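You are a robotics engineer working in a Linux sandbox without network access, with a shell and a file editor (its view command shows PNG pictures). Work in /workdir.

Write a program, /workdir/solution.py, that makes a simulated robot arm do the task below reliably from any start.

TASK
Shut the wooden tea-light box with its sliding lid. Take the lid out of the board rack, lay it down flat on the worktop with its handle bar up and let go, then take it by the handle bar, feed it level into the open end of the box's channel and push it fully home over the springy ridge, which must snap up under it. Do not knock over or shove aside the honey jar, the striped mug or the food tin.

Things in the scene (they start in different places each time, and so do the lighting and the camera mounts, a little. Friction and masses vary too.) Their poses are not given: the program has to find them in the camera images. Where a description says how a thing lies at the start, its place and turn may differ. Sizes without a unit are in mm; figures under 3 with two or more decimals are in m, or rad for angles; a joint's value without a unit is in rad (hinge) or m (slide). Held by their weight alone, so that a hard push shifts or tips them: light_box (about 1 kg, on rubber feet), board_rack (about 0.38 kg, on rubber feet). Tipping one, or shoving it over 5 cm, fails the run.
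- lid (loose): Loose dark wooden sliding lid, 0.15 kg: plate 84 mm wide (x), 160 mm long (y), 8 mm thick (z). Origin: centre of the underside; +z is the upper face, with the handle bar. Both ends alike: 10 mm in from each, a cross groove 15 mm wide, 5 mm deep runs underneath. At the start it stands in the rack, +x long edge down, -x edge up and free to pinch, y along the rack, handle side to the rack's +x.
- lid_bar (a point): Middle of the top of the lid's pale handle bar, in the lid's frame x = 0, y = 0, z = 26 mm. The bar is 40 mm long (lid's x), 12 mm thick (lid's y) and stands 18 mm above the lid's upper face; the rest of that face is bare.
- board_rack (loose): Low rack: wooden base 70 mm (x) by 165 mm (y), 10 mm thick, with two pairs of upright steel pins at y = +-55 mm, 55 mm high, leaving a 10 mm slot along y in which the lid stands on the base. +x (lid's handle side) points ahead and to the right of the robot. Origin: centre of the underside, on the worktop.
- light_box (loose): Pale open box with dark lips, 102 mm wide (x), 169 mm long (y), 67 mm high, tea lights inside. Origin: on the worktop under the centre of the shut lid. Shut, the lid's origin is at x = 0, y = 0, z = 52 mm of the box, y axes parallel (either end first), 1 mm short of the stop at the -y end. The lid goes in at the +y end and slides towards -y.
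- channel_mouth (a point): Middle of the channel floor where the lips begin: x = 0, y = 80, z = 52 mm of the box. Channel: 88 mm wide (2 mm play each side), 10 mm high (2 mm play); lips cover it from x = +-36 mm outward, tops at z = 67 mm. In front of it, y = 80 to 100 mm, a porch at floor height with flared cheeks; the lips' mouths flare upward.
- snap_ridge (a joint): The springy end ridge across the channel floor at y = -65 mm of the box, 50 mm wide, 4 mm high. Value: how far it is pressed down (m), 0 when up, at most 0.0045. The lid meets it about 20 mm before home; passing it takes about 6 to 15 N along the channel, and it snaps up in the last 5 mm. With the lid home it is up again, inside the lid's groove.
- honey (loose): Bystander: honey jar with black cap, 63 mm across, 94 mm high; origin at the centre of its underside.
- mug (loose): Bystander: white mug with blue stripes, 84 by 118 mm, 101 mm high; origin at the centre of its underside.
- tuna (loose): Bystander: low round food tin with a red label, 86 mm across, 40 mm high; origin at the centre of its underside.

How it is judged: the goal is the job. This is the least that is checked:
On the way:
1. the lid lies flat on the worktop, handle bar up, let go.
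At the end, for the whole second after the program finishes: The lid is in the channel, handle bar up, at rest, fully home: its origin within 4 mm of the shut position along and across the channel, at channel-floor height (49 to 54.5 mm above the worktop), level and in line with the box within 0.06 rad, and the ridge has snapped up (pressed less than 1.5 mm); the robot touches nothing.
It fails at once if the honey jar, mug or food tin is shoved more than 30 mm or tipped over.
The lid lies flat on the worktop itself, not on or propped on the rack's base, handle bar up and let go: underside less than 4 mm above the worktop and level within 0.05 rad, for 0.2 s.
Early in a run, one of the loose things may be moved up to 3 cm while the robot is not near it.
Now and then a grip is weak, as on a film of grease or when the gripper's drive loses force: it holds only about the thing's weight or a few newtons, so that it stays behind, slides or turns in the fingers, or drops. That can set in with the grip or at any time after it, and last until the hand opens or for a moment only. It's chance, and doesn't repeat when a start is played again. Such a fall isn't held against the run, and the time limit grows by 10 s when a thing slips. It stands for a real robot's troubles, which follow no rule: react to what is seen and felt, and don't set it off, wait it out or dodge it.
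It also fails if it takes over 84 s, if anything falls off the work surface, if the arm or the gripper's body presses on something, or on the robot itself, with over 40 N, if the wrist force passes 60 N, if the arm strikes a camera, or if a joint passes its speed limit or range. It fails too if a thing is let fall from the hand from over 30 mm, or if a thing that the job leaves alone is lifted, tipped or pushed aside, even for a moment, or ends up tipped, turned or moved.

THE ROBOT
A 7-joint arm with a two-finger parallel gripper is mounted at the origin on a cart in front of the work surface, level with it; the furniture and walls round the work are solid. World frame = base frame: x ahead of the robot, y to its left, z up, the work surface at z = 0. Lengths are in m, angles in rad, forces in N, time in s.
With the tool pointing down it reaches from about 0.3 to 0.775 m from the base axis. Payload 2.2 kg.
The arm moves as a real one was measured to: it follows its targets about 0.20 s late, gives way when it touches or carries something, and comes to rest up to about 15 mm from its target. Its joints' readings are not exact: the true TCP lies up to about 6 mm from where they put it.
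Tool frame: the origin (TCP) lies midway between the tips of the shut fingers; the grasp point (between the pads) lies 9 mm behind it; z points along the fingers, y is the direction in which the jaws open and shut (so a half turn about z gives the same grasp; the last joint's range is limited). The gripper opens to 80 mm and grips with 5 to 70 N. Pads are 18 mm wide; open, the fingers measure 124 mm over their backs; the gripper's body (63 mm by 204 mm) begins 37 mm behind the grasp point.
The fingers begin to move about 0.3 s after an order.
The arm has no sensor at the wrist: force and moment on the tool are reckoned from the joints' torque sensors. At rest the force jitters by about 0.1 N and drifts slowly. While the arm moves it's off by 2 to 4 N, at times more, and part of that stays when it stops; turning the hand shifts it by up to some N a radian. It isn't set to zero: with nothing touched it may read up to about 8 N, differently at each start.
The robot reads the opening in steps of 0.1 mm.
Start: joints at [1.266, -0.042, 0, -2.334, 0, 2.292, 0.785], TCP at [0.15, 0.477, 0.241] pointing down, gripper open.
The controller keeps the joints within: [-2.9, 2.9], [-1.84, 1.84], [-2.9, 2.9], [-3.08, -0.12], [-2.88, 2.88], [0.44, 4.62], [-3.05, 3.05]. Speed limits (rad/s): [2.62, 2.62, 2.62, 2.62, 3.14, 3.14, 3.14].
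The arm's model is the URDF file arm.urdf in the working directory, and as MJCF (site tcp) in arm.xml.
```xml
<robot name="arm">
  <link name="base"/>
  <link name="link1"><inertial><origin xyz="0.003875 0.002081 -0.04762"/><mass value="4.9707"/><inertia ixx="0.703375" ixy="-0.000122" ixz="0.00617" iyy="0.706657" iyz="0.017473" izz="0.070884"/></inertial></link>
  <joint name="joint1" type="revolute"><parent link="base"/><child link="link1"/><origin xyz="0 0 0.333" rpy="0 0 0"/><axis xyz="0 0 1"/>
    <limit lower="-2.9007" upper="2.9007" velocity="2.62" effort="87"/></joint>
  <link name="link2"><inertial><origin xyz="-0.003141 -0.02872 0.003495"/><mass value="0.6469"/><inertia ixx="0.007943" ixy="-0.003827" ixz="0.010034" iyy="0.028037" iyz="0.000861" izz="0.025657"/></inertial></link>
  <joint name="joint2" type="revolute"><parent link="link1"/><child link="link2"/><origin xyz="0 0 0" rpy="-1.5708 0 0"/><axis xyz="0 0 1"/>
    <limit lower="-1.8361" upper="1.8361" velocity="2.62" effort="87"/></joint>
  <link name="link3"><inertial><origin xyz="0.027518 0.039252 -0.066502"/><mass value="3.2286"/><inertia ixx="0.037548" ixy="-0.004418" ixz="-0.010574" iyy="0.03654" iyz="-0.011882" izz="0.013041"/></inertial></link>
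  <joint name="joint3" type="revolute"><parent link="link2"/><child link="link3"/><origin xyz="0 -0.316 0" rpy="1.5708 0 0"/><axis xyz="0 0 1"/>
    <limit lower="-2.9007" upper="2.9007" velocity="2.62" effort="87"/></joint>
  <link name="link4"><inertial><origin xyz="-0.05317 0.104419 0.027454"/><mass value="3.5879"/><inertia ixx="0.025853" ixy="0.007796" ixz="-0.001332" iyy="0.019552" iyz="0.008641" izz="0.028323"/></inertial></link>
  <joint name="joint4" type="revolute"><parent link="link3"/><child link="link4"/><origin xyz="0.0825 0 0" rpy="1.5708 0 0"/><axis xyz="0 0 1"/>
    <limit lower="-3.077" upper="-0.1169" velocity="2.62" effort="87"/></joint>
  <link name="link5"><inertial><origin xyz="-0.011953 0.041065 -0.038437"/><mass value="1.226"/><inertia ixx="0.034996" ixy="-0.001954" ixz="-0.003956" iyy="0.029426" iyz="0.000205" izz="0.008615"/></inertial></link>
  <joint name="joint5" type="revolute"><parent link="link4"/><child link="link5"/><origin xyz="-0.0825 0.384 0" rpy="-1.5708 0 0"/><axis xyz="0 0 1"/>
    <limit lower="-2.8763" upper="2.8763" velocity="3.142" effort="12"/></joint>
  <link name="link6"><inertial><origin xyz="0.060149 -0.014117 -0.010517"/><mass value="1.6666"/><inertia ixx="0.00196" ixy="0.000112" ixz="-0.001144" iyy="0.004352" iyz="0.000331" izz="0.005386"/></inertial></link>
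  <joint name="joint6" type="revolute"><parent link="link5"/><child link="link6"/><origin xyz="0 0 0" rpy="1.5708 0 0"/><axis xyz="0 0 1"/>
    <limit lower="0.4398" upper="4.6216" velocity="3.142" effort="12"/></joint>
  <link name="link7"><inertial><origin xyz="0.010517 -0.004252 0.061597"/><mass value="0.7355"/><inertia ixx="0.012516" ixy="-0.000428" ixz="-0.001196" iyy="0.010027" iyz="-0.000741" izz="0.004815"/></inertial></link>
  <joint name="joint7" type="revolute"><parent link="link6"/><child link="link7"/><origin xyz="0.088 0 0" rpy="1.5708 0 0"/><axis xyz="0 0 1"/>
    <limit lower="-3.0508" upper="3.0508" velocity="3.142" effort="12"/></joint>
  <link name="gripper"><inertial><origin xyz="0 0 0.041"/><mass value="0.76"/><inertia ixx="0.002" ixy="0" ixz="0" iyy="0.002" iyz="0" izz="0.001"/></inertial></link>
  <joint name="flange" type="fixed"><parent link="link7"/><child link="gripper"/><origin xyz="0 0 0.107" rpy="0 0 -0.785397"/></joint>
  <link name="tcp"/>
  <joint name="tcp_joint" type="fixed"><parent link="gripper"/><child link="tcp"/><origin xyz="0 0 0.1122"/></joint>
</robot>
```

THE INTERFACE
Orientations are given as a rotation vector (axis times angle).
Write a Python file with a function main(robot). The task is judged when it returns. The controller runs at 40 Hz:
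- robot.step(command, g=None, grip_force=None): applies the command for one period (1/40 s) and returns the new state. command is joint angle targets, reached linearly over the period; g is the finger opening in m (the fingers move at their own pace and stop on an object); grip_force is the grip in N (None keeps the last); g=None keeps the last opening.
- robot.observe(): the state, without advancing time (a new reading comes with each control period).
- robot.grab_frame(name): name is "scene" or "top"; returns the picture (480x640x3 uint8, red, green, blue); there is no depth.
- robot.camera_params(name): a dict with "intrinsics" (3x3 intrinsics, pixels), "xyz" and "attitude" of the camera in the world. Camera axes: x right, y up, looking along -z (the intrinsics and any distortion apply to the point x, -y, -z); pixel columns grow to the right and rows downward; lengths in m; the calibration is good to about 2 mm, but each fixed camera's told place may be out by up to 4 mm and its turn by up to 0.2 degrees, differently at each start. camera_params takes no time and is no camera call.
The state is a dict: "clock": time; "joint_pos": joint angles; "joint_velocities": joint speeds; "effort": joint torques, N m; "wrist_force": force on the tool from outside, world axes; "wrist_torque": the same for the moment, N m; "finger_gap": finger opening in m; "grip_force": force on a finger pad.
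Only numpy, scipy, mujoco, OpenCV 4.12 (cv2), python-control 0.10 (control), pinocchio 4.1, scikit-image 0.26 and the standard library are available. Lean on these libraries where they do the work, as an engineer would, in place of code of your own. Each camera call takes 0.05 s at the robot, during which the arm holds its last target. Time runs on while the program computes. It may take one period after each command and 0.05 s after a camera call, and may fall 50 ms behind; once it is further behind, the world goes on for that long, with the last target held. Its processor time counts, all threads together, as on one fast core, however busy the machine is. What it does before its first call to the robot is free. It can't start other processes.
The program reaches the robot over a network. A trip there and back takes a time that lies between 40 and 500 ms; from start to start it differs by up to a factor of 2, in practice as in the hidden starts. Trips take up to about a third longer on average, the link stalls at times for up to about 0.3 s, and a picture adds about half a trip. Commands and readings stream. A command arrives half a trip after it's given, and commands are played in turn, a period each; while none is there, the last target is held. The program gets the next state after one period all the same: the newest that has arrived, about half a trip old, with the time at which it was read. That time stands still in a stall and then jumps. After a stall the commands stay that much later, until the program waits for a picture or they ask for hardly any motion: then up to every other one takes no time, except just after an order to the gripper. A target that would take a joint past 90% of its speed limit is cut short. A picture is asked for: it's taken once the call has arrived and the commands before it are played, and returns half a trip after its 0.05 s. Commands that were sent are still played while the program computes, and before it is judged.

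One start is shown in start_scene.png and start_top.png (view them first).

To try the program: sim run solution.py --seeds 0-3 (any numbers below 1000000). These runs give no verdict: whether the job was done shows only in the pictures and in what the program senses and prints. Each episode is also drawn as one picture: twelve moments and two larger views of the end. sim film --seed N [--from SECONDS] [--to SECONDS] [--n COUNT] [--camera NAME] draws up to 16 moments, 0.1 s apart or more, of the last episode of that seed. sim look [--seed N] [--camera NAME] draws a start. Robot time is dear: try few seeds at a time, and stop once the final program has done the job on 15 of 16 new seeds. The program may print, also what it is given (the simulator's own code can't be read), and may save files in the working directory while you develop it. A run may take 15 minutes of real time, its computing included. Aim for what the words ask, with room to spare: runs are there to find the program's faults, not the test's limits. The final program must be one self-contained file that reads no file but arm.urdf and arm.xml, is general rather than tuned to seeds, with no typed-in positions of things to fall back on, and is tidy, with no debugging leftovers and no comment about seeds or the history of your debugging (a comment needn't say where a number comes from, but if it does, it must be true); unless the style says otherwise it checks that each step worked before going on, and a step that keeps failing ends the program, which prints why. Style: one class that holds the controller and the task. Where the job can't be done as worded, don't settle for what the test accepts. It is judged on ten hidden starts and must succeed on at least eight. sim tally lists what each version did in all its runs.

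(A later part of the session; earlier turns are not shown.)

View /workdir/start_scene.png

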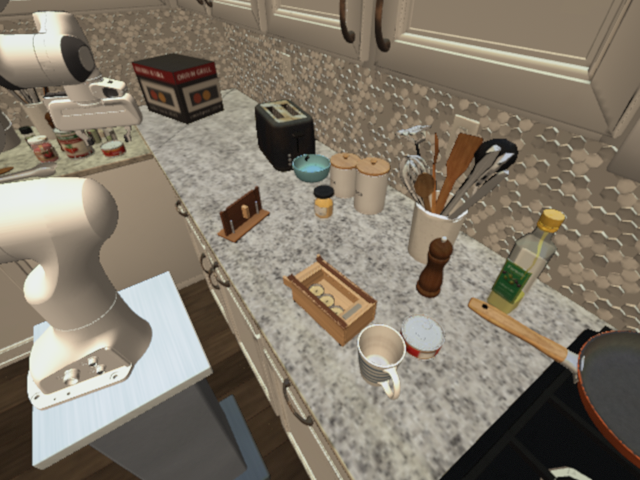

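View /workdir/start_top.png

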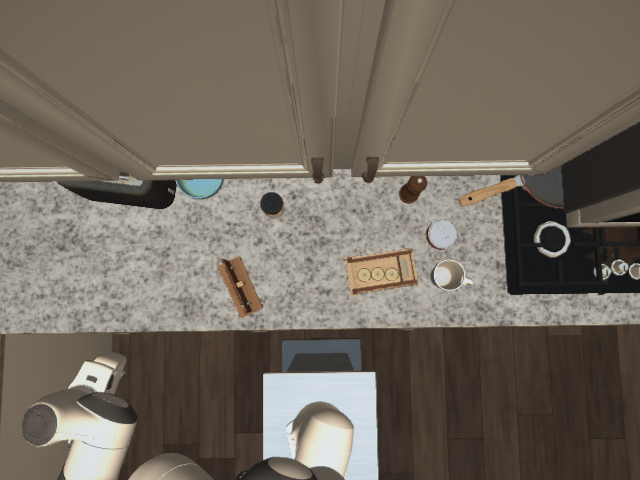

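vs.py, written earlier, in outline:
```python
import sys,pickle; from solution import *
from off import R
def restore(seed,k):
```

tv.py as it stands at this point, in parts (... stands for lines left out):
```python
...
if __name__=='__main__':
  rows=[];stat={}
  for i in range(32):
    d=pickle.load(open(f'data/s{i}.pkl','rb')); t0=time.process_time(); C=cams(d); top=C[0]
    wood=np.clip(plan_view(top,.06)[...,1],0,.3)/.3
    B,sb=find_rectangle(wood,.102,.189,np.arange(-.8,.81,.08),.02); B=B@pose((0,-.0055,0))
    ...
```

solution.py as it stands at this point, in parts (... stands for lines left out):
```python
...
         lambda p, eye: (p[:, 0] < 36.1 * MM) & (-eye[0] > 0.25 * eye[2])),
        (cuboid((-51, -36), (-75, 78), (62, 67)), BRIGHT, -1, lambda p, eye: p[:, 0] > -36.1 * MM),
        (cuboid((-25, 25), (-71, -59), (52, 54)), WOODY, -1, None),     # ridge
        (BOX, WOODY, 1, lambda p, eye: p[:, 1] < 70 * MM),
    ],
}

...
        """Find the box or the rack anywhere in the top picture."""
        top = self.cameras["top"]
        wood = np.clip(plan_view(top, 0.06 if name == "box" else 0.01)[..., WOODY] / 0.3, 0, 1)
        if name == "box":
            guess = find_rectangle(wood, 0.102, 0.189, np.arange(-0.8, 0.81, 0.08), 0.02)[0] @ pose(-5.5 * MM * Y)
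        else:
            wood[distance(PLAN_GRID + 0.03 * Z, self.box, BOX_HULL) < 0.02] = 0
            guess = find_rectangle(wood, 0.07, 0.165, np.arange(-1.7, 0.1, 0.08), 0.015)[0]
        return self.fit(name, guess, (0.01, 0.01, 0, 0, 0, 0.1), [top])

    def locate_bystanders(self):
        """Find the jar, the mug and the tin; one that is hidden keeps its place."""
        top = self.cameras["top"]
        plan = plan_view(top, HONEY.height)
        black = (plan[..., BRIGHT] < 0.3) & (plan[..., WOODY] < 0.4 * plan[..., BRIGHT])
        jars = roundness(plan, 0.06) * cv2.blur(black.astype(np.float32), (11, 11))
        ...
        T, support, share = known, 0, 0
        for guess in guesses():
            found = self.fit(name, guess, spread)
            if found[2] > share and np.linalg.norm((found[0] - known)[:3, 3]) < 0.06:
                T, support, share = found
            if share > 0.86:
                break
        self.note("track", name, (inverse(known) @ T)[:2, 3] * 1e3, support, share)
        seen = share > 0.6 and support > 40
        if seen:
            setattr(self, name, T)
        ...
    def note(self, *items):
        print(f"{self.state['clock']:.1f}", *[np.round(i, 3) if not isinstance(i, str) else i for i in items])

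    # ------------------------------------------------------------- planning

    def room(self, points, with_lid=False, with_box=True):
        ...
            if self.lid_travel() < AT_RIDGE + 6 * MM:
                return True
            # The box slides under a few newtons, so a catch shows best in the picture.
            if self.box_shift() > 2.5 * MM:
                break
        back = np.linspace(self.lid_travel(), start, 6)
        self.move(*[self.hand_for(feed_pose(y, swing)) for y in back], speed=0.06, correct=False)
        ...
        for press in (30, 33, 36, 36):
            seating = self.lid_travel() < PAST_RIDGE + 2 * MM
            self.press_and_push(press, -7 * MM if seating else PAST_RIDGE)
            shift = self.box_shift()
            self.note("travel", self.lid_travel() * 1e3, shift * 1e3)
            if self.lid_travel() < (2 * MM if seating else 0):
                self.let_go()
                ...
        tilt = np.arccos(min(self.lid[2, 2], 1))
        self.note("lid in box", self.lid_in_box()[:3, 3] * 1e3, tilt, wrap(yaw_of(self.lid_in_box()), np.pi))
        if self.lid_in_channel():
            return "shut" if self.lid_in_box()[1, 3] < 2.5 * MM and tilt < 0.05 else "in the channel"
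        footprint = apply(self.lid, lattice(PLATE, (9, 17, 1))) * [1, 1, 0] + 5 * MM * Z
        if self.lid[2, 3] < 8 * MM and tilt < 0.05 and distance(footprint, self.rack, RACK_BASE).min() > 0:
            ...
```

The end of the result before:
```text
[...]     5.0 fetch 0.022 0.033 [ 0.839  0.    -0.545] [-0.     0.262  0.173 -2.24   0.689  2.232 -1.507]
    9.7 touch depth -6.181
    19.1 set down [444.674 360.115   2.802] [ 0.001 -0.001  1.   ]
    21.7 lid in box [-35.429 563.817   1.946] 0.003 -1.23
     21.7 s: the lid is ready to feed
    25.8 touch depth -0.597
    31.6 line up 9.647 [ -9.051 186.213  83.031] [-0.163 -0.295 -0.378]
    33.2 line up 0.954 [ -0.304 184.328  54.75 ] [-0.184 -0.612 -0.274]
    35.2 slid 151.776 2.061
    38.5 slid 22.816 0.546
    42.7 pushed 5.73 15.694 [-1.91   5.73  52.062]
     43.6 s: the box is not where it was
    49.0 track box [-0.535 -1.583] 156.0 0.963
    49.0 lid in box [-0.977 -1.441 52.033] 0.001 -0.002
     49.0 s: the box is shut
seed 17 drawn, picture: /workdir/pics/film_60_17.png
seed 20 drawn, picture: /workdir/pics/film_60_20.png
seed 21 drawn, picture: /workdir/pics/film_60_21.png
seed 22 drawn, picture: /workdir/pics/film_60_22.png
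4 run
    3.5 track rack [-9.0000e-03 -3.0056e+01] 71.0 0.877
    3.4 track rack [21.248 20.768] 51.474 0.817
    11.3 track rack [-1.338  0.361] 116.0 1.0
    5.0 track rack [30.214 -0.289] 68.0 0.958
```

```bash
cd /workdir; grep -A75 "^seed 17" o.txt | tail -22 | grep -E "track box|pushed|guess"; grep -E "4[39]\.[0-9] track box" o.txt; cat > t6.py <<'E'
from vs import *
rows=[]
for seed in (17,22):
    n=len(pickle.load(open(f'data/run{seed}.pkl','rb'))[1])//2; r=[]
    for k in (n-2,n-1):
        t,ims=restore(seed,k)
        if t.held is not None: t.lid=t.hand()@t.held
        B,a,b=t.fit('box',t.box,(.004,.004,0,0,0,.03)); print(a,b,(inverse(t.box)@B)[:3,3])
        r.append(draw(t,ims,[('box',B)],B[:3,3]+.04*Z))
    rows.append(np.hstack(r))
cv2.imwrite('pics/z.png',np.vstack(rows)[...,::-1])
E
python t6.py
```

View /workdir/pics/z.png

```text
    35.5 track box [ 0.002 -0.03 ] 326.902 0.967
    42.4 pushed 4.148 13.696 [-1.507  4.148 51.748]
    43.5 track box [ 0.092 -0.235] 40.0 1.0
    49.0 track box [ 0.351 11.892] 143.797 0.79
    49.0 lid guess [ 0.52  -0.179  0.052] [-0.001  0.     1.   ] 106.0 0.876
    49.0 track box [-0.007  0.398] 143.93 0.791
    43.5 track box [ 0.092 -0.235] 40.0 1.0
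    49.0 track box [ 0.351 11.892] 143.797 0.79
    49.0 track box [-0.007  0.398] 143.93 0.791
    43.6 track box [-0.143  0.001] 28.0 1.0
    49.0 track box [-0.535 -1.583] 156.0 0.963
    49.0 track box [-0.011 -0.036] 155.0 0.963
40.0 1.0 [ 0. -0.  0.]
143.0 0.7606382978723404 [ 0.    -0.001  0.   ]
28.0 1.0 [-0.  0.  0.]
156.0 0.9629629629629629 [-0.001 -0.002  0.   ]
```

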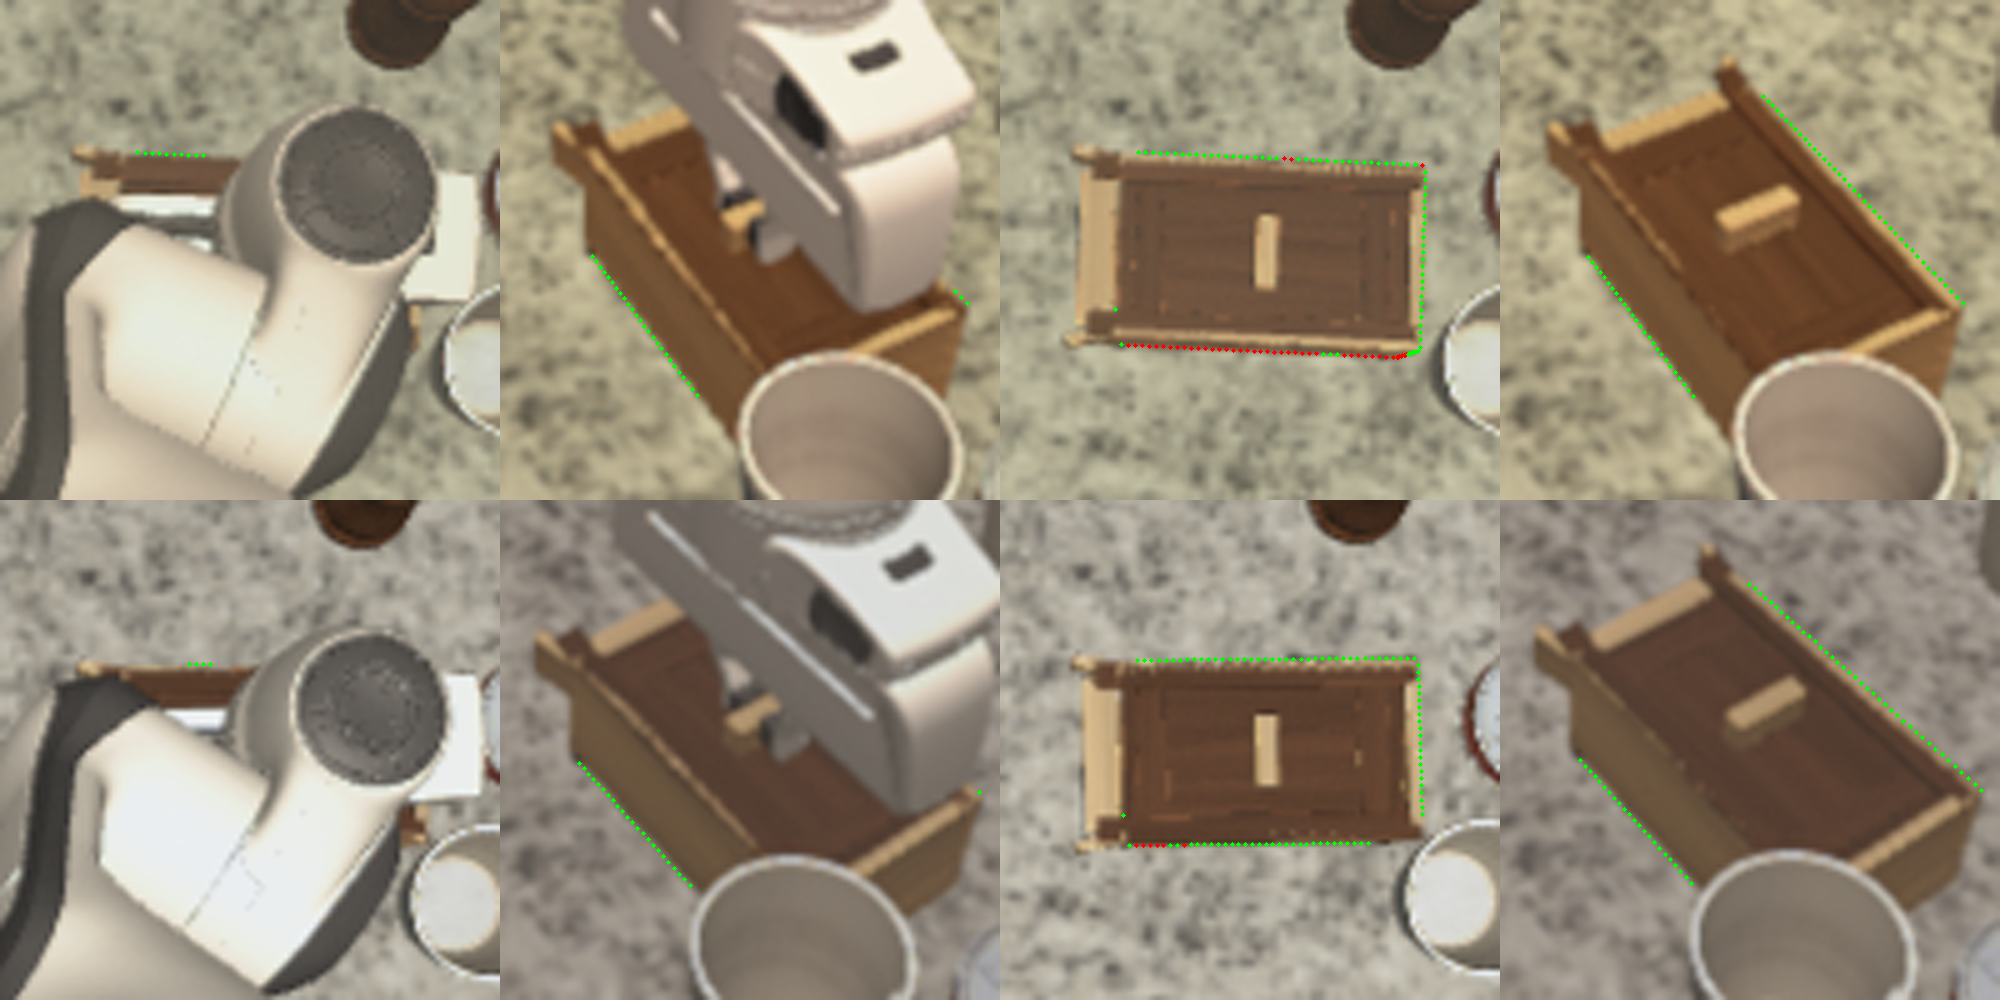

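```bash
cd /workdir; python - <<'E'
exec(open('ed.py').read())
rep('''        (BOX, WOODY, 1, lambda p, eye: p[:, 1] < 70 * MM),
''','''        (cuboid((-34, 34), (80, 98), (51.9, 52)), WOODY, 1, lambda p, eye: p[:, 1] > 97.9 * MM),   # porch
        (BOX, WOODY, 1, lambda p, eye: (p[:, 1] < 70 * MM) | (p[:, 2] < 40 * MM) & (p[:, 0] < -50 * MM)),
''')
rep("            if found[2] > share and np","            if found[2] > share + 0.06 and np")
rep("seen = share > 0.6 and support > 40","seen = share > 0.6 and support > 25")
rep("self.lid_in_box()[1, 3] < 2.5 * MM and","-4 * MM < self.lid_in_box()[1, 3] < 2 * MM and")
save()
E
python tv.py > /dev/null 2>&1; cat > t7.py <<'E'
from vs import *; import glob,re
np.set_printoptions(precision=2,suppress=True,linewidth=170); st={}
for i in range(32):
    t=LidTask(R(pickle.load(open(f'data/s{i}.pkl','rb')))); t.note=lambda *a:0; t.survey()
    for n,c in t.cameras.items():
        for k,part in enumerate(LOOKS['box']):
            e=find_edges(c,[part],t.box,t.solids('box'),1.5)
            if len(e[0]): st.setdefault((n,k),[]).append(np.median(edge_errors(e,c.K,c.T,t.box)[0]))
for k,v in st.items(): print(k,np.round(np.mean(v),2),np.round(np.std(v),2))
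for seed in (0,1,2,3,4,5,6,7,9,10,11,12,13,14,15,16,17,19,20,21,22):
    n=len(pickle.load(open(f'data/run{seed}.pkl','rb'))[1])//2 if seed else 10
    t,ims=restore(seed,n-2); t.note=lambda *a:0; t.lid=t.hand()@t.held; B0=t.box; a=t.fit('box',t.box,(.004,.004,0,0,0,.03)); o=[]
    for d in (0,.005,.01,.02):
        t.box=B0@pose(d*Y); ok=t.track_fixture('box'); o.append((inverse(B0)@t.box)[1,3]*1e3 if ok else np.nan)
    t,ims=restore(seed,n-1); t.note=lambda *a:0; t.refresh(); t.lid=t.best_lid_fit(t.lid_guesses(True),40,.5); t.track_fixture('box')
    print(seed,round(a[1]),round(a[2],2),np.array(o),'final',np.round((inverse(B0)@t.box)[1,3]*1e3,1),t.lid_in_box()[:3,3]*1e3,t.lid_state())
E
OMP_NUM_THREADS=1 python t7.py
```

```text
('top', 1) -0.01 0.09
('top', 2) 0.04 0.06
('top', 3) 0.02 0.11
('top', 4) 0.01 0.12
('scene', 0) -0.06 0.08
('scene', 1) -0.12 0.07
('scene', 2) -0.08 0.06
('scene', 3) -0.02 0.07
('scene', 4) -0.02 0.04
0 79 0.99 [-1.97 -1.95 -1.93 -1.95] final -1.9 [ 0.16 -1.07 51.57] shut
1 113 0.99 [0.08 0.09 0.09 0.09] final -0.2 [ 0.76 -2.02 50.91] shut
2 95 0.97 [-1.09 -1.07 -1.05 -0.94] final -1.2 [-1.77 -1.06 52.31] shut
3 69 0.92 [-0.78 -0.76 -0.77 -0.75] final -0.8 [-0.41 -1.55 51.28] shut
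4 90 1.0 [-0.74 -0.72 -0.7  -0.71] final -0.9 [-1.18 -2.33 50.93] shut
5 126 1.0 [-0.39 -0.35 -0.32 -0.24] final -0.8 [-0.8  -1.9  51.46] shut
6 84 1.0 [-1.37 -1.32 -1.24 -1.27] final -1.4 [-1.6  -2.   51.06] shut
7 147 1.0 [-1.41 -1.35 -1.35 -1.29] final -1.4 [-0.32 -2.44 51.86] shut
9 91 0.9 [-0.78 -0.71 -0.69 -0.7 ] final -0.8 [-0.66 -2.32 51.56] shut
10 88 1.0 [-0.98 -0.91 -0.87 -0.89] final -1.3 [-0.93 -1.97 51.16] shut
11 123 0.99 [-0.8  -0.77 -0.77 -0.77] final -0.9 [-0.29 -1.79 51.56] shut
12 61 0.75 [-0.87 -0.83 -0.79 -0.82] final -1.0 [-0.92 -1.87 51.28] shut
13 64 0.98 [-0.55 -0.39 -0.26 -0.38] final -0.8 [-1.3  -1.9  51.39] shut
14 72 0.95 [-1.33 -1.31 -1.28 -1.29] final -1.1 [-0.25 -1.34 50.35] shut
15 79 0.91 [-0.28 -0.24 -0.21 -0.23] final -0.8 [-0.52 -2.34 51.56] shut
16 105 0.99 [-1.17 -1.15 -1.13 -1.14] final -1.1 [-0.77 -1.65 51.06] shut
17 59 0.98 [-0.58 -0.59 -0.52 -0.5 ] final -0.3 [-1.26 -1.98 50.86] shut
19 100 1.0 [-0.51 -0.47 -0.46 -0.38] final -1.0 [-0.21 -0.41 51.87] shut
20 79 0.98 [-0.29 -0.25 -0.22 -0.24] final -0.6 [-2.17 -2.17 50.76] shut
21 68 0.96 [-0.52 -0.46 -0.41  1.32] final -0.7 [-0.21 -1.91 51.38] shut
22 47 0.98 [-1.02 -0.99 -1.   -0.61] final -1.2 [-0.74 -1.44 51.25] shut
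```

```bash
cd /workdir; cp solution.py solution_notes.py; python - <<'E'
exec(open('ed.py').read())
import re
between("    def note(","    # ------------------------------------------------------------- planning","")
s=re.sub(r'\n *self\.note\(.*','',s)
between('''        if name == "box":
            guess =''',"    def locate_bystanders(",'''        if name == "box":
            middle = find_rectangle(wood, 0.102, 0.189, np.arange(0, np.pi, 0.08), 0.02)[0]
            guesses = [middle @ pose(rotvec=turn * Z) @ pose(-5.5 * MM * Y) for turn in (0, np.pi)]
        else:
            # The rack's handle side points ahead and to the right.
            wood[distance(PLAN_GRID + 0.03 * Z, self.box, BOX_HULL) < 0.02] = 0
            guesses = [find_rectangle(wood, 0.07, 0.165, np.arange(-0.75 * np.pi, 0.25 * np.pi, 0.08), 0.015)[0]]
        fits = [self.fit(name, guess, (0.01, 0.01, 0, 0, 0, 0.1), [top]) for guess in guesses]
        return max(fits, key=lambda fit: fit[2])

''')
rep('''            shift = self.box_shift()
            if self.lid_travel() < (2 * MM if seating else 0):''','''            self.box_shift()
            if self.lid_travel() < 0:''')
save()
E
sed -n '95,215p;400,2000p' solution.py
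```

```text
    axes = [np.linspace(lo, hi, n) for lo, hi, n in zip(*corners, counts)]
    return np.array(list(itertools.product(*axes)))


def ring(centre, axis, radius):
    """Points on a circle about a coordinate axis, from sizes in mm."""
    angles = np.arange(8)[:, None] * np.pi / 4
    return (centre + radius * (np.cos(angles) * np.roll(axis, 1) + np.sin(angles) * np.roll(axis, 2))) * MM


# -------------------------------------------------------------- the things

PLATE = cuboid((-42, 42), (-80, 80), (0, 8))
BAR = cuboid((-20, 20), (-6, 6), (8, 26))
LID_HULL = cuboid((-42, 42), (-80, 80), (0, 22))      # in the channel the lid masks the lips' edges
BOX = cuboid((-51, 51), (-89, 80), (0, 67))
BOX_HULL = cuboid((-56, 56), (-89, 106), (0, 73))
RACK_BASE = cuboid((-35, 35), (-82.5, 82.5), (0, 10))
RACK_PINS = [cuboid((-12, 12), (y - 4, y + 4), (0, 65)) for y in (-55, 55)]
BOX_WALLS = [cuboid((-50, 50), (-88, 80), (2, 50)), cuboid((-50, 50), (-89, -81), (50, 64))] + [
    cuboid((side * 35, side * 52), (-89, 90), (50, 68)) for side in (-1, 1)]
HONEY = SimpleNamespace(radius=32 * MM, height=94 * MM)
# From above the mug and the tin look alike, so both count as the taller one.
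CUP = SimpleNamespace(radius=50 * MM, height=101 * MM)
LID_IN_RACK = pose((-4 * MM, 0, 52 * MM), Y * np.pi / 2)
LID_SHUT = pose(52 * MM * Z)

# The work place: the wall cupboards with their handles, the arm's own column,
# the worktop's front edge, and the heights allowed for dark and for coloured
# kitchenware at the back.
CUPBOARDS = cuboid((550, 1000), (-1000, 1000), (465, 1200))
COLUMN = cuboid((-160, 120), (-120, 120), (-50, 400))
WORKTOP_EDGE = 0.27
CLUTTER_HEIGHTS = (0.21, 0.10)

# A look is a list of parts whose outlines show in a picture: the cuboid, the
# feature that changes at the outline, its sign going inwards, and a test on the
# outline's points and the eye that says which of the points count.
BRIGHT, WOODY = 0, 1
LOOKS = {
    "lid": [(PLATE, BRIGHT, -1, None), (cuboid((-20, 20), (-6, 6), (25.9, 26)), BRIGHT, 1, None)],
    "rack": [(cuboid((-35, 35), (-82.5, 82.5), (9.9, 10)), WOODY, 1, None)],
    "box": [
        # Seen steeply, the far lip runs into the shaded wall below it.
        (cuboid((36, 51), (-75, 78), (62, 67)), BRIGHT, -1,
         lambda p, eye: (p[:, 0] < 36.1 * MM) & (-eye[0] > 0.25 * eye[2])),
        (cuboid((-51, -36), (-75, 78), (62, 67)), BRIGHT, -1, lambda p, eye: p[:, 0] > -36.1 * MM),
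        (cuboid((-25, 25), (-71, -59), (52, 54)), WOODY, -1, None),     # ridge
        (cuboid((-34, 34), (80, 98), (51.9, 52)), WOODY, 1, lambda p, eye: p[:, 1] > 97.9 * MM),   # porch
        (BOX, WOODY, 1, lambda p, eye: (p[:, 1] < 70 * MM) | (p[:, 2] < 40 * MM) & (p[:, 0] < -50 * MM)),
    ],
}


# ------------------------------------------------------------------ vision

def camera_from(params):
    """Intrinsics, and the pose of the optical frame (z ahead, y down)."""
    T = pose(params["xyz"], params["attitude"]) @ pose(rotvec=np.pi * X)
    return SimpleNamespace(K=np.array(params["intrinsics"]), T=T, features=None)


def project(K, T, points):
    p = (points - T[:3, 3]) @ T[:3, :3] @ K.T
    return p[..., :2] / p[..., 2:]


def sample(image, pixels):
    pixels = pixels.astype(np.float32)
    return cv2.remap(image, pixels[..., 0], pixels[..., 1], cv2.INTER_LINEAR,
                     borderMode=cv2.BORDER_REPLICATE)


PLAN_CELL = 3 * MM
PLAN_GRID = np.stack(np.meshgrid(np.arange(0.24, 0.76, PLAN_CELL), np.arange(-0.55, 0.66, PLAN_CELL),
                                 [0.0], indexing="ij"), -1)[:, :, 0]


def features_of(picture, camera):
    """Brightness and wood colour in linear light; the worktop's are 1 and 0."""
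    picture = cv2.LUT(picture, np.arange(256, dtype=np.float32) ** 2.2)
    worktop = sample(picture, project(camera.K, camera.T, PLAN_GRID[15:130:3, 60:-40:3]))
    balanced = picture / np.median(worktop, axis=(0, 1))
    return cv2.transform(balanced, np.array([[1 / 3, 1 / 3, 1 / 3], [1, 0, -1]]))


def plan_view(camera, height):
    """The camera's features resampled on a level plane."""
    return sample(camera.features, project(camera.K, camera.T, PLAN_GRID + height * Z))


def find_rectangle(plan, width, length, yaws, inner):
    """Best place of a rectangle that is higher in `plan` than its surround.

    A band `inner` wide inside the outline is compared with one outside it.
    Returns the pose and the contrast.
    """
    x, y = np.mgrid[-42:43, -42:43] * PLAN_CELL
    best = (None, -np.inf)
    for yaw in yaws:
        c, s = np.cos(yaw), np.sin(yaw)
        d = np.maximum(abs(c * x + s * y) - width / 2, abs(c * y - s * x) - length / 2)
        inside, around = (d < 0) & (d > -inner), (d > 0) & (d < 12 * MM)
        kernel = (inside / inside.sum() - around / around.sum()).astype(np.float32)
        response = cv2.filter2D(plan, -1, kernel, borderType=cv2.BORDER_REPLICATE)
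        cell = np.unravel_index(response.argmax(), response.shape)
        if response[cell] > best[1]:
            best = (pose(PLAN_GRID[cell], yaw * Z), response[cell])
    return best


def roundness(plan, diameter):
    """For each cell, how well the edges round it follow a circle (up to 1)."""
    gx, gy = (cv2.Sobel(plan, -1, *order, scale=1 / 8) for order in ((0, 1), (1, 0)))
    energy = np.sum(gx * gx + gy * gy, axis=2) + 0.004
    x, y = np.mgrid[-20:21, -20:21] * PLAN_CELL
    ring = np.exp(-((np.hypot(x, y) - diameter / 2) / PLAN_CELL) ** 2)
    phase = ring / ring.sum() * np.exp(2j * np.arctan2(y, x))
    return (cv2.filter2D(np.sum(gx * gx - gy * gy, axis=2) / energy, -1, phase.real)
            + cv2.filter2D(np.sum(2 * gx * gy, axis=2) / energy, -1, phase.imag))


# Hulls of the hand (tool frame) and of the arm's links (their own frames).
HAND_BODY = cuboid((-31.5, 31.5), (-102, 102), (-120, -46))
HAND_NECK = cuboid((-45, 45), (-45, 95), (-170, -112))
FINGERS = cuboid((-11, 11), (-36, 36), (-46, 0))
LINKS = {
    "link2": cuboid((-55, 55), (-195, 55), (-55, 130)),
    "link3": cuboid((-55, 138), (-55, 111), (-121, 55)),
    "link4": cuboid((-138, 55), (-55, 124), (-56, 111)),
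    "link5": cuboid((-55, 55), (-55, 125), (-260, 50)),
    "link6": cuboid((-48, 132), (-52, 82), (-44, 56)),
}
HAND_FACE = lattice(cuboid((-26, 26), (-102, 102), (-46, -46)), (2, 9, 1))      # the body tapers to this
HAND_POINTS = np.vstack([HAND_FACE, lattice(cuboid((-31.5, 31.5), (-102, 102), (-120, -70)), (2, 7, 3)),
                         lattice(HAND_NECK, (2, 3, 2))])
WRIST_POINTS = {
    "link5": np.vstack([ring((0, 60, 0), Y, 52), ring((0, 125, 0), Y, 48),
                        ring((0, 70, -100), Z, 55), ring((0, 25, -200), Z, 68)]),
    "link6": np.vstack([ring((0, 0, -44), Z, 50), ring((0, 0, 20), Z, 52),
                        ring((88, 82, 0), Y, 46), ring((88, -50, 0), Y, 48)]),
}
LID_POINTS = lattice(PLATE, (4, 7, 1))

GRIP_FORCE = 60.0
PAD_HALF_WIDTH = 9 * MM
TIP_GAP = 3 * MM        # between the finger tips and the lid's face
CARRY_HEIGHT = 80 * MM  # of the lid's lowest point: above the pins and the box
FEED_START = 184 * MM   # distances of the lid from shut, along the channel
IN_MOUTH = 152 * MM
AT_RIDGE = 23 * MM
PAST_RIDGE = 6 * MM
WIGGLE = 0.02           # turn of the hand to either side while pushing
WIGGLE_PERIODS = 10
TRIES = 4


def bar_grasp(tilt, turn):
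    """The hand in the lid's frame, its tips just touching the lid's face.

    The hand leans by `tilt` towards the lid's -x and is turned about its own
    axis by `turn`; without a turn the jaws span the bar's thickness.
    """
    tip = (9 * MM * np.sin(tilt), 0, PLATE[1, 2] + PAD_HALF_WIDTH * abs(np.cos(turn) * np.sin(tilt)))
    return pose(tip, (np.pi - tilt) * Y) @ pose(rotvec=turn * Z)


def feed_pose(travel, swing=0.0):
    """The lid in the box's frame on its way in, `travel` short of shut.

    It enters a little high, under the lips' flares.  A swing about the leading
    end keeps the tail clear of a neighbour, and fades as the lid goes in.
    """
    height = np.interp(travel, (158 * MM, 172 * MM), (53 * MM, 54.5 * MM))
    turn = np.interp(travel, (110 * MM, FEED_START), (0, swing))
    return pose((0, travel - PLATE[1, 1], height), turn * Z) @ pose(PLATE[1, 1] * Y)


def backed_off(hand, length):
    return hand @ pose(-length * Z)


def retreat(hand):
    """The poses by which the open hand leaves the lid."""
    back = backed_off(hand, 15 * MM)
    return [back, shifted(back, np.clip(0.13 - back[2, 3], 0.015, 0.1) * Z)]


class LidTask:
    """The arm's controller and the task that runs on it.

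    A step that goes wrong raises RuntimeError; `run` then looks where the lid
    is and carries on from there.
    """

    def __init__(self, robot):
        self.model = mujoco.MjModel.from_xml_path("arm.xml")
        self.data = mujoco.MjData(self.model)
        self.robot = robot
        self.cameras = {name: camera_from(robot.camera_params(name)) for name in ("top", "scene")}
        self.state = robot.observe()
        self.fresh = True
        self.park = np.array(self.state["joint_pos"])
        self.targets = deque([self.park] * LAGS.stop, LAGS.stop)    # newest first
        self.trim = np.zeros(7)         # integrated torque correction
        self.push = np.zeros(3)         # force that the tool is to exert
        self.opening = 0.08
        self.held = None                # the lid in the tool frame, while gripped
        self.grip_gap = 0.0
        self.skew = np.zeros(3)         # place seen by the cameras less place read from the joints
        self.box = self.rack = self.lid = self.honey = self.cups = self.clutter = None
        self.laid_down = False

    # ---------------------------------------------------------- kinematics

    def fk(self, q):
        self.data.qpos[:] = q
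        mujoco.mj_kinematics(self.model, self.data)
        return self.frame(self.data.site("tcp"))

    @staticmethod
    def frame(item):
        T = np.eye(4)
        T[:3, :3], T[:3, 3] = item.xmat.reshape(3, 3), item.xpos
        return T

    def jacobian(self, point):
        """Jacobian of a point on the hand, at the joint angles last given to fk."""
        mujoco.mj_comPos(self.model, self.data)
        J = np.zeros((6, 7))
        mujoco.mj_jac(self.model, self.data, J[:3], J[3:], point, self.model.body("gripper").id)
        return J

    def ik(self, goal, q, relax=0):
        """Joint angles near q for a pose; `relax` steps also ease the posture."""
        for i in range(relax + 20):
            T = self.fk(q)
            error = np.r_[goal[:3, 3] - T[:3, 3], cv2.Rodrigues(goal[:3, :3] @ T[:3, :3].T)[0].ravel()]
            if i >= relax and abs(error).max() < 1e-5:
                return q
            J = self.jacobian(T[:3, 3].copy())
            drift = 0.15 * POSTURE_PULL * (EASY_POSTURE - q) * (i < relax)
            step = drift + J.T @ np.linalg.solve(J @ J.T + 1e-5 * np.eye(6), error - J @ drift)
            q = np.clip(q + step / max(1, abs(step).max() / 0.3), JOINT_LOW, JOINT_HIGH)
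        return None

    def route(self, q, goals, relax=0):
        """Joint path along straight lines through the poses, or None."""
        path = [q]
        for goal in goals:
            start = self.fk(path[-1])
            turn = np.linalg.norm(rotvec_of(start[:3, :3].T @ goal[:3, :3]))
            count = int(max(np.linalg.norm((goal - start)[:3, 3]) / 0.02, turn / 0.12)) + 2
            for u in np.arange(1, count + 1) / count:
                q = self.ik(blend(start, goal, u), path[-1], relax)
                if q is None or abs(q - path[-1]).max() > 0.5:
                    return None
                path.append(q)
        return np.array(path)

    def hand(self):
        return self.fk(self.state["joint_pos"])

    def aim(self):
        return self.fk(self.targets[0])

    # ---------------------------------------------------------- controller

    def servo(self, target, correct=True):
        """Follow the target for one period.

        The command is offset so that the arm's spring supplies the torque for
        damping, friction and load.  With `correct`, the remaining error is fed
        back; without, the arm yields to what it touches.
        """
        past = np.array(self.targets)
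        self.targets.appendleft(target)
        speed = (target - past[0]) / DT
        acceleration = np.clip((speed - (past[1] - past[2]) / DT) / (2 * DT), -15, 15)

        T = self.fk(target)
        J = self.jacobian(apply(T, FLANGE))
        stiffness = JOINT_STIFFNESS + J.T @ FLANGE_STIFFNESS @ J
        load = self.push + Z * (HAND_SAG + LID_WEIGHT * (self.held is not None))
        torque = (JOINT_DAMPING + J.T @ FLANGE_DAMPING @ J) @ speed + self.jacobian(T[:3, 3].copy())[:3].T @ load
        mujoco.mj_forward(self.model, self.data)
        inertial = np.zeros(7)
        mujoco.mj_mulM(self.model, self.data, inertial, acceleration)

        error = np.zeros(7)
        if correct and self.fresh:
            # The link's delay varies, so compare with the nearest recent stretch of the path.
            starts, chords = past[LAGS][:-1], np.diff(past[LAGS], axis=0)
            offsets = self.state["joint_pos"] - starts
            shares = np.clip(np.sum(offsets * chords, 1) / (np.sum(chords ** 2, 1) + 1e-12), 0, 1)
            error = np.clip(min(shares[:, None] * chords - offsets, key=np.linalg.norm), -0.02, 0.02)
            self.trim = np.clip(self.trim + 2.0 * DT * stiffness @ error, -1.5 * FRICTION, 1.5 * FRICTION)
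        torque += 0.7 * inertial + self.trim + 0.5 * stiffness @ error
        torque += 0.85 * FRICTION * np.clip((speed + 1.5 * error) / 0.004, -1, 1)

        clock = self.state["clock"]
        self.state = self.robot.step(target + np.linalg.solve(stiffness, torque), self.opening, GRIP_FORCE)
        self.fresh = self.state["clock"] > clock

    def lid_lost(self):
        return self.held is not None and self.state["finger_gap"] < 0.5 * self.grip_gap

    def check_grip(self):
        if self.lid_lost():
            self.held = None
            raise RuntimeError("the lid slipped out of the fingers")

    def hold(self, seconds, correct=True):
        for _ in range(round(seconds / DT)):
            self.servo(self.targets[0], correct)

    def settle(self, tolerance=0.8 * MM, patience=1.0):
        """Wait until the hand rests on its target."""
        self.hold(0.15)
        for _ in range(round(patience / DT)):
            miss = inverse(self.aim()) @ self.hand()
            off = max(np.linalg.norm(miss[:3, 3]), 0.25 * np.linalg.norm(rotvec_of(miss[:3, :3])))
            if self.fresh and off < tolerance and abs(self.state["joint_velocities"]).max() < 0.015:
                return
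            self.hold(DT)

    def play(self, path, speed, correct=True):
        """Run a joint path from rest to rest at a mean tool speed; brake if the lid is lost."""
        steps = np.diff(path, axis=0)
        places = np.array([self.fk(q)[:3, 3] for q in path])
        spans = np.maximum(np.linalg.norm(np.diff(places, axis=0), axis=1) / speed, abs(steps).max(1) / 0.9) + 1e-6
< truncated lines 332-710 >
...d - contact)[:3, 3] @ inward
            contact = backed_off(contact, -depth)
        self.move(backed_off(contact, gap / slant), speed=0.04)
        self.settle(patience=0.5)
        for _ in range(TRIES):
            self.set_fingers(0.0)
            self.hold(0.1, correct=False)
            if abs(self.state["finger_gap"] - self.grip_gap) > 3 * MM:
                raise RuntimeError("the fingers missed the bar")
            if self.state["grip_force"] > 0.5 * GRIP_FORCE:
                self.held = inverse(backed_off(option.grasp, gap / slant))
                return
            self.set_fingers(self.grip_gap + 10 * MM)
        raise RuntimeError("the grip stays weak")

    def let_go(self):
        """Open the fingers and draw the hand back clear of the lid."""
        self.held = None
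        self.push = np.zeros(3)
        self.set_fingers(self.grip_gap + 26 * MM)
        self.move(*retreat(self.aim()))

    def approach(self, choose):
        """Hover over the lid, and choose afresh if something has moved meanwhile."""
        for _ in range(TRIES):
            option = choose()
            self.opening = option.opening
            self.travel(option.path[0])
            if self.lid_in_channel():
                return option
            before = np.array([self.lid[:3, 3], self.honey])
            self.take_pictures()
            self.refresh()
            lid = self.best_lid_fit(self.lid_guesses(anywhere=False), 20, 0.6)
            if lid is None:
                raise RuntimeError("the lid is not where it was")
            self.lid = lid
            if np.linalg.norm([lid[:3, 3], self.honey] - before, axis=1).max() < 6 * MM:
                return option
        raise RuntimeError("the lid keeps moving")

    def choose_fetch(self):
        """A grasp from which the lid can be laid flat."""
        if self.lid[2, 2] < 0.5:
            options = self.grasp_options(np.radians([45, 51, 57, 62, 67]), sidesteps=(0, -10 * MM, 10 * MM))
        else:
            options = self.grasp_options(np.radians([0, 25, -25]), np.arange(4) * np.pi / 2)
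        best, best_merit = None, -np.inf
        for option in options[:6]:
            if option.merit + 14 * MM < best_merit:
                break
            held = inverse(backed_off(option.grasp, TIP_GAP))
            lift = self.route(option.path[-1], [self.lifted(self.fk(option.path[-1]), held)])
            plan = None if lift is None else self.plan_laying(lift[-1], held, patience=25)
            if plan is not None and option.merit + plan.merit > best_merit:
                best, best_merit = option, option.merit + plan.merit
        if best is None:
            raise RuntimeError("there is no room to take the lid and lay it down")
        return best

    def lay_down(self):
        """Lift the held lid clear, lay it flat on a free spot and let go."""
        self.move(self.lifted(self.aim(), self.held), speed=0.07)
        self.settle(2 * MM, 0.3)
        self.measure_grip()
        self.refresh()
        if apply(self.lid, LID_POINTS)[:, 2].min() < CARRY_HEIGHT - 8 * MM:
            self.move(self.lifted(self.aim(), self.held), speed=0.07)
        plan = self.plan_laying(self.targets[0], self.held, patience=100)
        if plan is None:
            raise RuntimeError("there is no room to lay the lid down")
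        self.play(plan.path, speed=0.3)
        self.settle(2 * MM, 0.3)
        self.measure_grip()
        path = self.route(self.targets[0], [shifted(plan.spot, 12 * MM * Z) @ inverse(self.held)])
        if path is not None and self.path_room(path) > 3 * MM:
            self.play(path, speed=0.08)
        touched = self.feel(-Z, apply(self.aim() @ self.held, LID_POINTS)[:, 2].min() + 15 * MM, speed=0.02)
        if touched is None:
            raise RuntimeError("the lid did not come to rest")
        self.lid = touched @ self.held
        self.let_go()

    def choose_upright(self):
        options = self.grasp_options([0.0])
        if not options:
            raise RuntimeError("there is no room for the hand over the lid")
        return options[0]

    def in_line(self, relative):
        """A lid pose given in the box's frame, with whichever end first suits the lid."""
        ahead = self.box[:3, 1] @ self.lid[:3, 1] > 0
        return self.box @ relative @ pose(rotvec=0 * Z if ahead else np.pi * Z)

    def hand_for(self, relative):
        return self.in_line(relative) @ inverse(self.held)

    def lid_travel(self):
        """How far the held lid is from shut, along the channel."""
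        return (inverse(self.box) @ self.hand() @ self.held)[1, 3]

    def choose_swing(self):
        """The least swing of the lid's tail that keeps it clear on its way in."""
        def room(swing):
            plate = lattice(PLATE, (9, 17, 1))
            points = np.vstack([apply(self.box @ feed_pose(y, swing), plate) for y in np.linspace(0.1, FEED_START, 6)])
            return self.room(points, with_box=False).min()

        swing = max(np.linspace(-0.16, 0.16, 9), key=lambda s: min(room(s), 10 * MM) - 0.01 * abs(s))
        if room(swing) < -4 * MM:
            raise RuntimeError("something stands in the lid's way into the channel")
        return swing

    def line_up(self, relative, tolerance):
        """Bring the held lid to a pose in the box's frame, checking by eye."""
        for _ in range(TRIES):
            self.move(self.hand_for(relative), speed=0.07)
            self.settle(tolerance / 3)
            seen = self.measure_grip()
            if not (self.track_fixture("box") and seen):
                raise RuntimeError("the lid or the box cannot be seen for lining up")
            goal = self.in_line(relative)
            miss = abs(apply(self.lid, LID_POINTS) - apply(goal, LID_POINTS)).max()
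            if miss < tolerance:
                return
        raise RuntimeError("the lid does not line up with the channel")

    def carry_over(self, relative):
        """Carry the held lid to above a pose in the box's frame, and measure it there."""
        held = self.held
        corners = apply(self.lid, LID_POINTS)
        if distance(corners, self.box, BOX_HULL).min() < 0 and corners[:, 2].min() < 0.02:
            # A lid that leans on the porch may have its end under the lips.
            overlap = BOX_HULL[1, 1] - apply(inverse(self.box), corners)[:, 1].min()
            self.move(shifted(self.aim(), min(overlap, 0.04) * self.box[:3, 1] + 2 * MM * Z), speed=0.04, correct=False)
        hand = self.aim()
        best, best_merit = None, -np.inf
        for height, end in itertools.product((CARRY_HEIGHT + 5 * MM, 0.11), (0, np.pi)):
            start, shut = (self.box @ T @ pose(rotvec=end * Z) @ inverse(held) for T in (relative, LID_SHUT))
            path = self.route(self.targets[0], [self.lifted(T, held, height) for T in (hand, start)], relax=1)
            if path is not None and self.route(path[-1], [shut]) is not None:
                room = self.path_room(path[3:], held)
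                merit = min(room, 0.011) - 0.001 * abs(path[-1] - path[0]).max() - 0.01 * height
                if merit > best_merit:
                    best, best_merit = (path, height), merit
        if best is None:
            raise RuntimeError("the channel is out of reach")
        self.play(best[0], speed=0.18)
        self.lid = self.aim() @ held
        self.line_up(shifted(relative, (best[1] - relative[2, 3]) * Z), 12 * MM)

    def slide(self, goal, swing):
        """Slide the held lid along the channel until `goal` from shut, or until it meets resistance."""
        travel = self.lid_travel()
        self.move(self.hand_for(feed_pose(travel, swing)), speed=0.05, correct=travel > 0.172)
        unloaded = np.array(self.state["wrist_force"])
        resistance = deque([0.0] * 5, 5)
        speed = 0.0
        while travel > goal and min(resistance) < 3.5:
            limit = np.interp(travel - goal, (0, 0.025), (0.015, 0.025 if travel > IN_MOUTH else 0.065))
            speed = min(speed + 0.15 * DT, limit)
            travel -= speed * DT
            # Once the channel guides the lid, the arm only yields.
            self.servo(self.reach_for(self.hand_for(feed_pose(travel, swing)), self.targets[0]), travel > 0.172)
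            self.check_grip()
            resistance.append((self.state["wrist_force"] - unloaded) @ self.box[:3, 1])
        self.hold(0.2, correct=False)

    def box_shift(self):
        """Look how far the box has moved along its channel."""
        before = self.box
        self.take_pictures()
        self.lid = self.hand() @ self.held
        if not self.track_fixture("box"):
            raise RuntimeError("the box is not where it was")
        return -(inverse(before) @ self.box)[1, 3]

    def feed(self, swing=0.0):
        """Feed the held lid in up to the ridge; if it catches, draw it back and say so."""
        start = self.lid_travel()
        for _ in range(TRIES):
            entering = self.lid_travel() > IN_MOUTH + 6 * MM
            self.slide(IN_MOUTH if entering else AT_RIDGE, swing)
            if self.lid_travel() < AT_RIDGE + 6 * MM:
                return True
            # The box slides under a few newtons, so a catch shows best in the picture.
            if self.box_shift() > 2.5 * MM:
                break
        back = np.linspace(self.lid_travel(), start, 6)
        self.move(*[self.hand_for(feed_pose(y, swing)) for y in back], speed=0.06, correct=False)
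        return False

    def press_and_push(self, press, until):
        """Push the held lid until it is `until` from shut, or rests on the stop.

        The ridge resists more than the box's feet grip, so the hand also
        presses down.  That adds friction under the lid, which a small wiggle
        turns sideways.  The push is built up as a force at the tool, since a
        lead in position would tilt the hand.
        """
        forward, followed = -self.box[:3, 1], self.lid_travel()

        def bear(force, down, turn=0.0):
            nonlocal followed
            followed += 0.3 * (self.lid_travel() - followed)
            self.push = force * forward - down * Z
            hand = self.hand_for(shifted(LID_SHUT, followed * Y) @ pose(rotvec=turn * Z))
            self.servo(self.reach_for(hand, self.targets[0]), correct=False)
            self.check_grip()

        self.move(self.hand_for(shifted(LID_SHUT, followed * Y)), correct=False)
        for share in np.linspace(0, 1, 14):
            bear(0, share * press)
        recent = deque([followed] * 9, 9)
        force = 4.0
        for k in range(round(7 / DT)):
            travel = self.lid_travel()
            if self.fresh:
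                recent.append(travel)
                speed = (recent[0] - travel) / (8 * DT)
                if travel < until or travel < 1 * MM and speed < 2 * MM and force > 7 and k > 16:
                    break
                force = np.clip(force + DT * np.interp(speed, (0.002, 0.008, 0.025), (5.5, 0, -25)), 3, 24)
            bear(force, press, WIGGLE * np.sin(2 * np.pi * k / WIGGLE_PERIODS))
        for share in np.minimum(np.linspace(2, 0, 20), 1):
            bear(3 * share, share * press)
        self.hold(0.15, correct=False)

    def push_home(self):
        """Push the lid over the ridge in short goes, watching that the box stays put."""
        for press in (30, 33, 36, 36):
            seating = self.lid_travel() < PAST_RIDGE + 2 * MM
            self.press_and_push(press, -7 * MM if seating else PAST_RIDGE)
            self.box_shift()
            if self.lid_travel() < 0:
                self.let_go()
                return
        raise RuntimeError("the box gives way before the ridge does")

    def shut_box(self):
        """Take the lid from above by its bar, feed it in and push it home."""
        swing = self.choose_swing()
        self.grip(self.approach(self.choose_upright))
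        grasp, start = self.held, feed_pose(FEED_START, swing)
        self.carry_over(start)
        for _ in range(TRIES):
            self.line_up(start, 2.5 * MM)
            self.skew = (self.lid - self.hand() @ grasp)[:3, 3]
            if self.feed(swing):
                return self.push_home()
        raise RuntimeError("the lid keeps jamming in the channel")

    def finish_shutting(self):
        """Take the lid where it sits in the channel and push it the rest of the way."""
        self.grip(self.approach(self.choose_upright), touch=self.lid_in_box()[1, 3] < 0.07)
        self.measure_grip()
        if not self.feed():
            raise RuntimeError("the lid jams in the channel")
        self.push_home()

    def lid_in_box(self):
        return inverse(self.box) @ self.lid

    def lid_in_channel(self):
        relative = self.lid_in_box()
        x, y, z = relative[:3, 3]
        return abs(x) < 7 * MM and -0.02 < y < 0.165 and 0.035 < z < 0.059 and abs(wrap(yaw_of(relative), np.pi)) < 0.12

    def lid_state(self):
        tilt = np.arccos(min(self.lid[2, 2], 1))
        if self.lid_in_channel():
            return "shut" if -4 * MM < self.lid_in_box()[1, 3] < 2 * MM and tilt < 0.05 else "in the channel"
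        footprint = apply(self.lid, lattice(PLATE, (9, 17, 1))) * [1, 1, 0] + 5 * MM * Z
        if self.lid[2, 3] < 8 * MM and tilt < 0.05 and distance(footprint, self.rack, RACK_BASE).min() > 0:
            self.laid_down = True
        if self.laid_down and tilt < 0.5 and self.grasp_options([0.0]):
            return "ready to feed"
        return "to be laid flat"

    def recover(self):
        """After a failed step, leave the lid safely and draw back."""
        self.push = np.zeros(3)
        if self.held is not None:
            self.lid = self.hand() @ self.held
            if not self.lid_in_channel():
                try:
                    return self.lay_down()
                except RuntimeError:
                    if self.held is not None:
                        raise
        self.let_go()

    def run(self):
        steps = {
            "to be laid flat": lambda: (self.grip(self.approach(self.choose_fetch)), self.lay_down()),
            "ready to feed": self.shut_box,
            "in the channel": self.finish_shutting,
        }
        tries = dict.fromkeys(steps, 0)
        self.survey()
        while (state := self.lid_state()) != "shut":
            self.report(f"the lid is {state}")
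            tries[state] += 1
            if tries[state] > TRIES:
                raise RuntimeError(f"the lid is still {state} after {TRIES} tries")
            try:
                steps[state]()
            except RuntimeError as trouble:
                self.report(trouble)
                self.recover()
            self.look_for_lid()
        self.report("the box is shut")

    def report(self, message):
        print(f"{self.state['clock']:5.1f} s: {message}")


def main(robot):
    try:
        LidTask(robot).run()
    except RuntimeError as reason:
        print(f"Giving up: {reason}")
```

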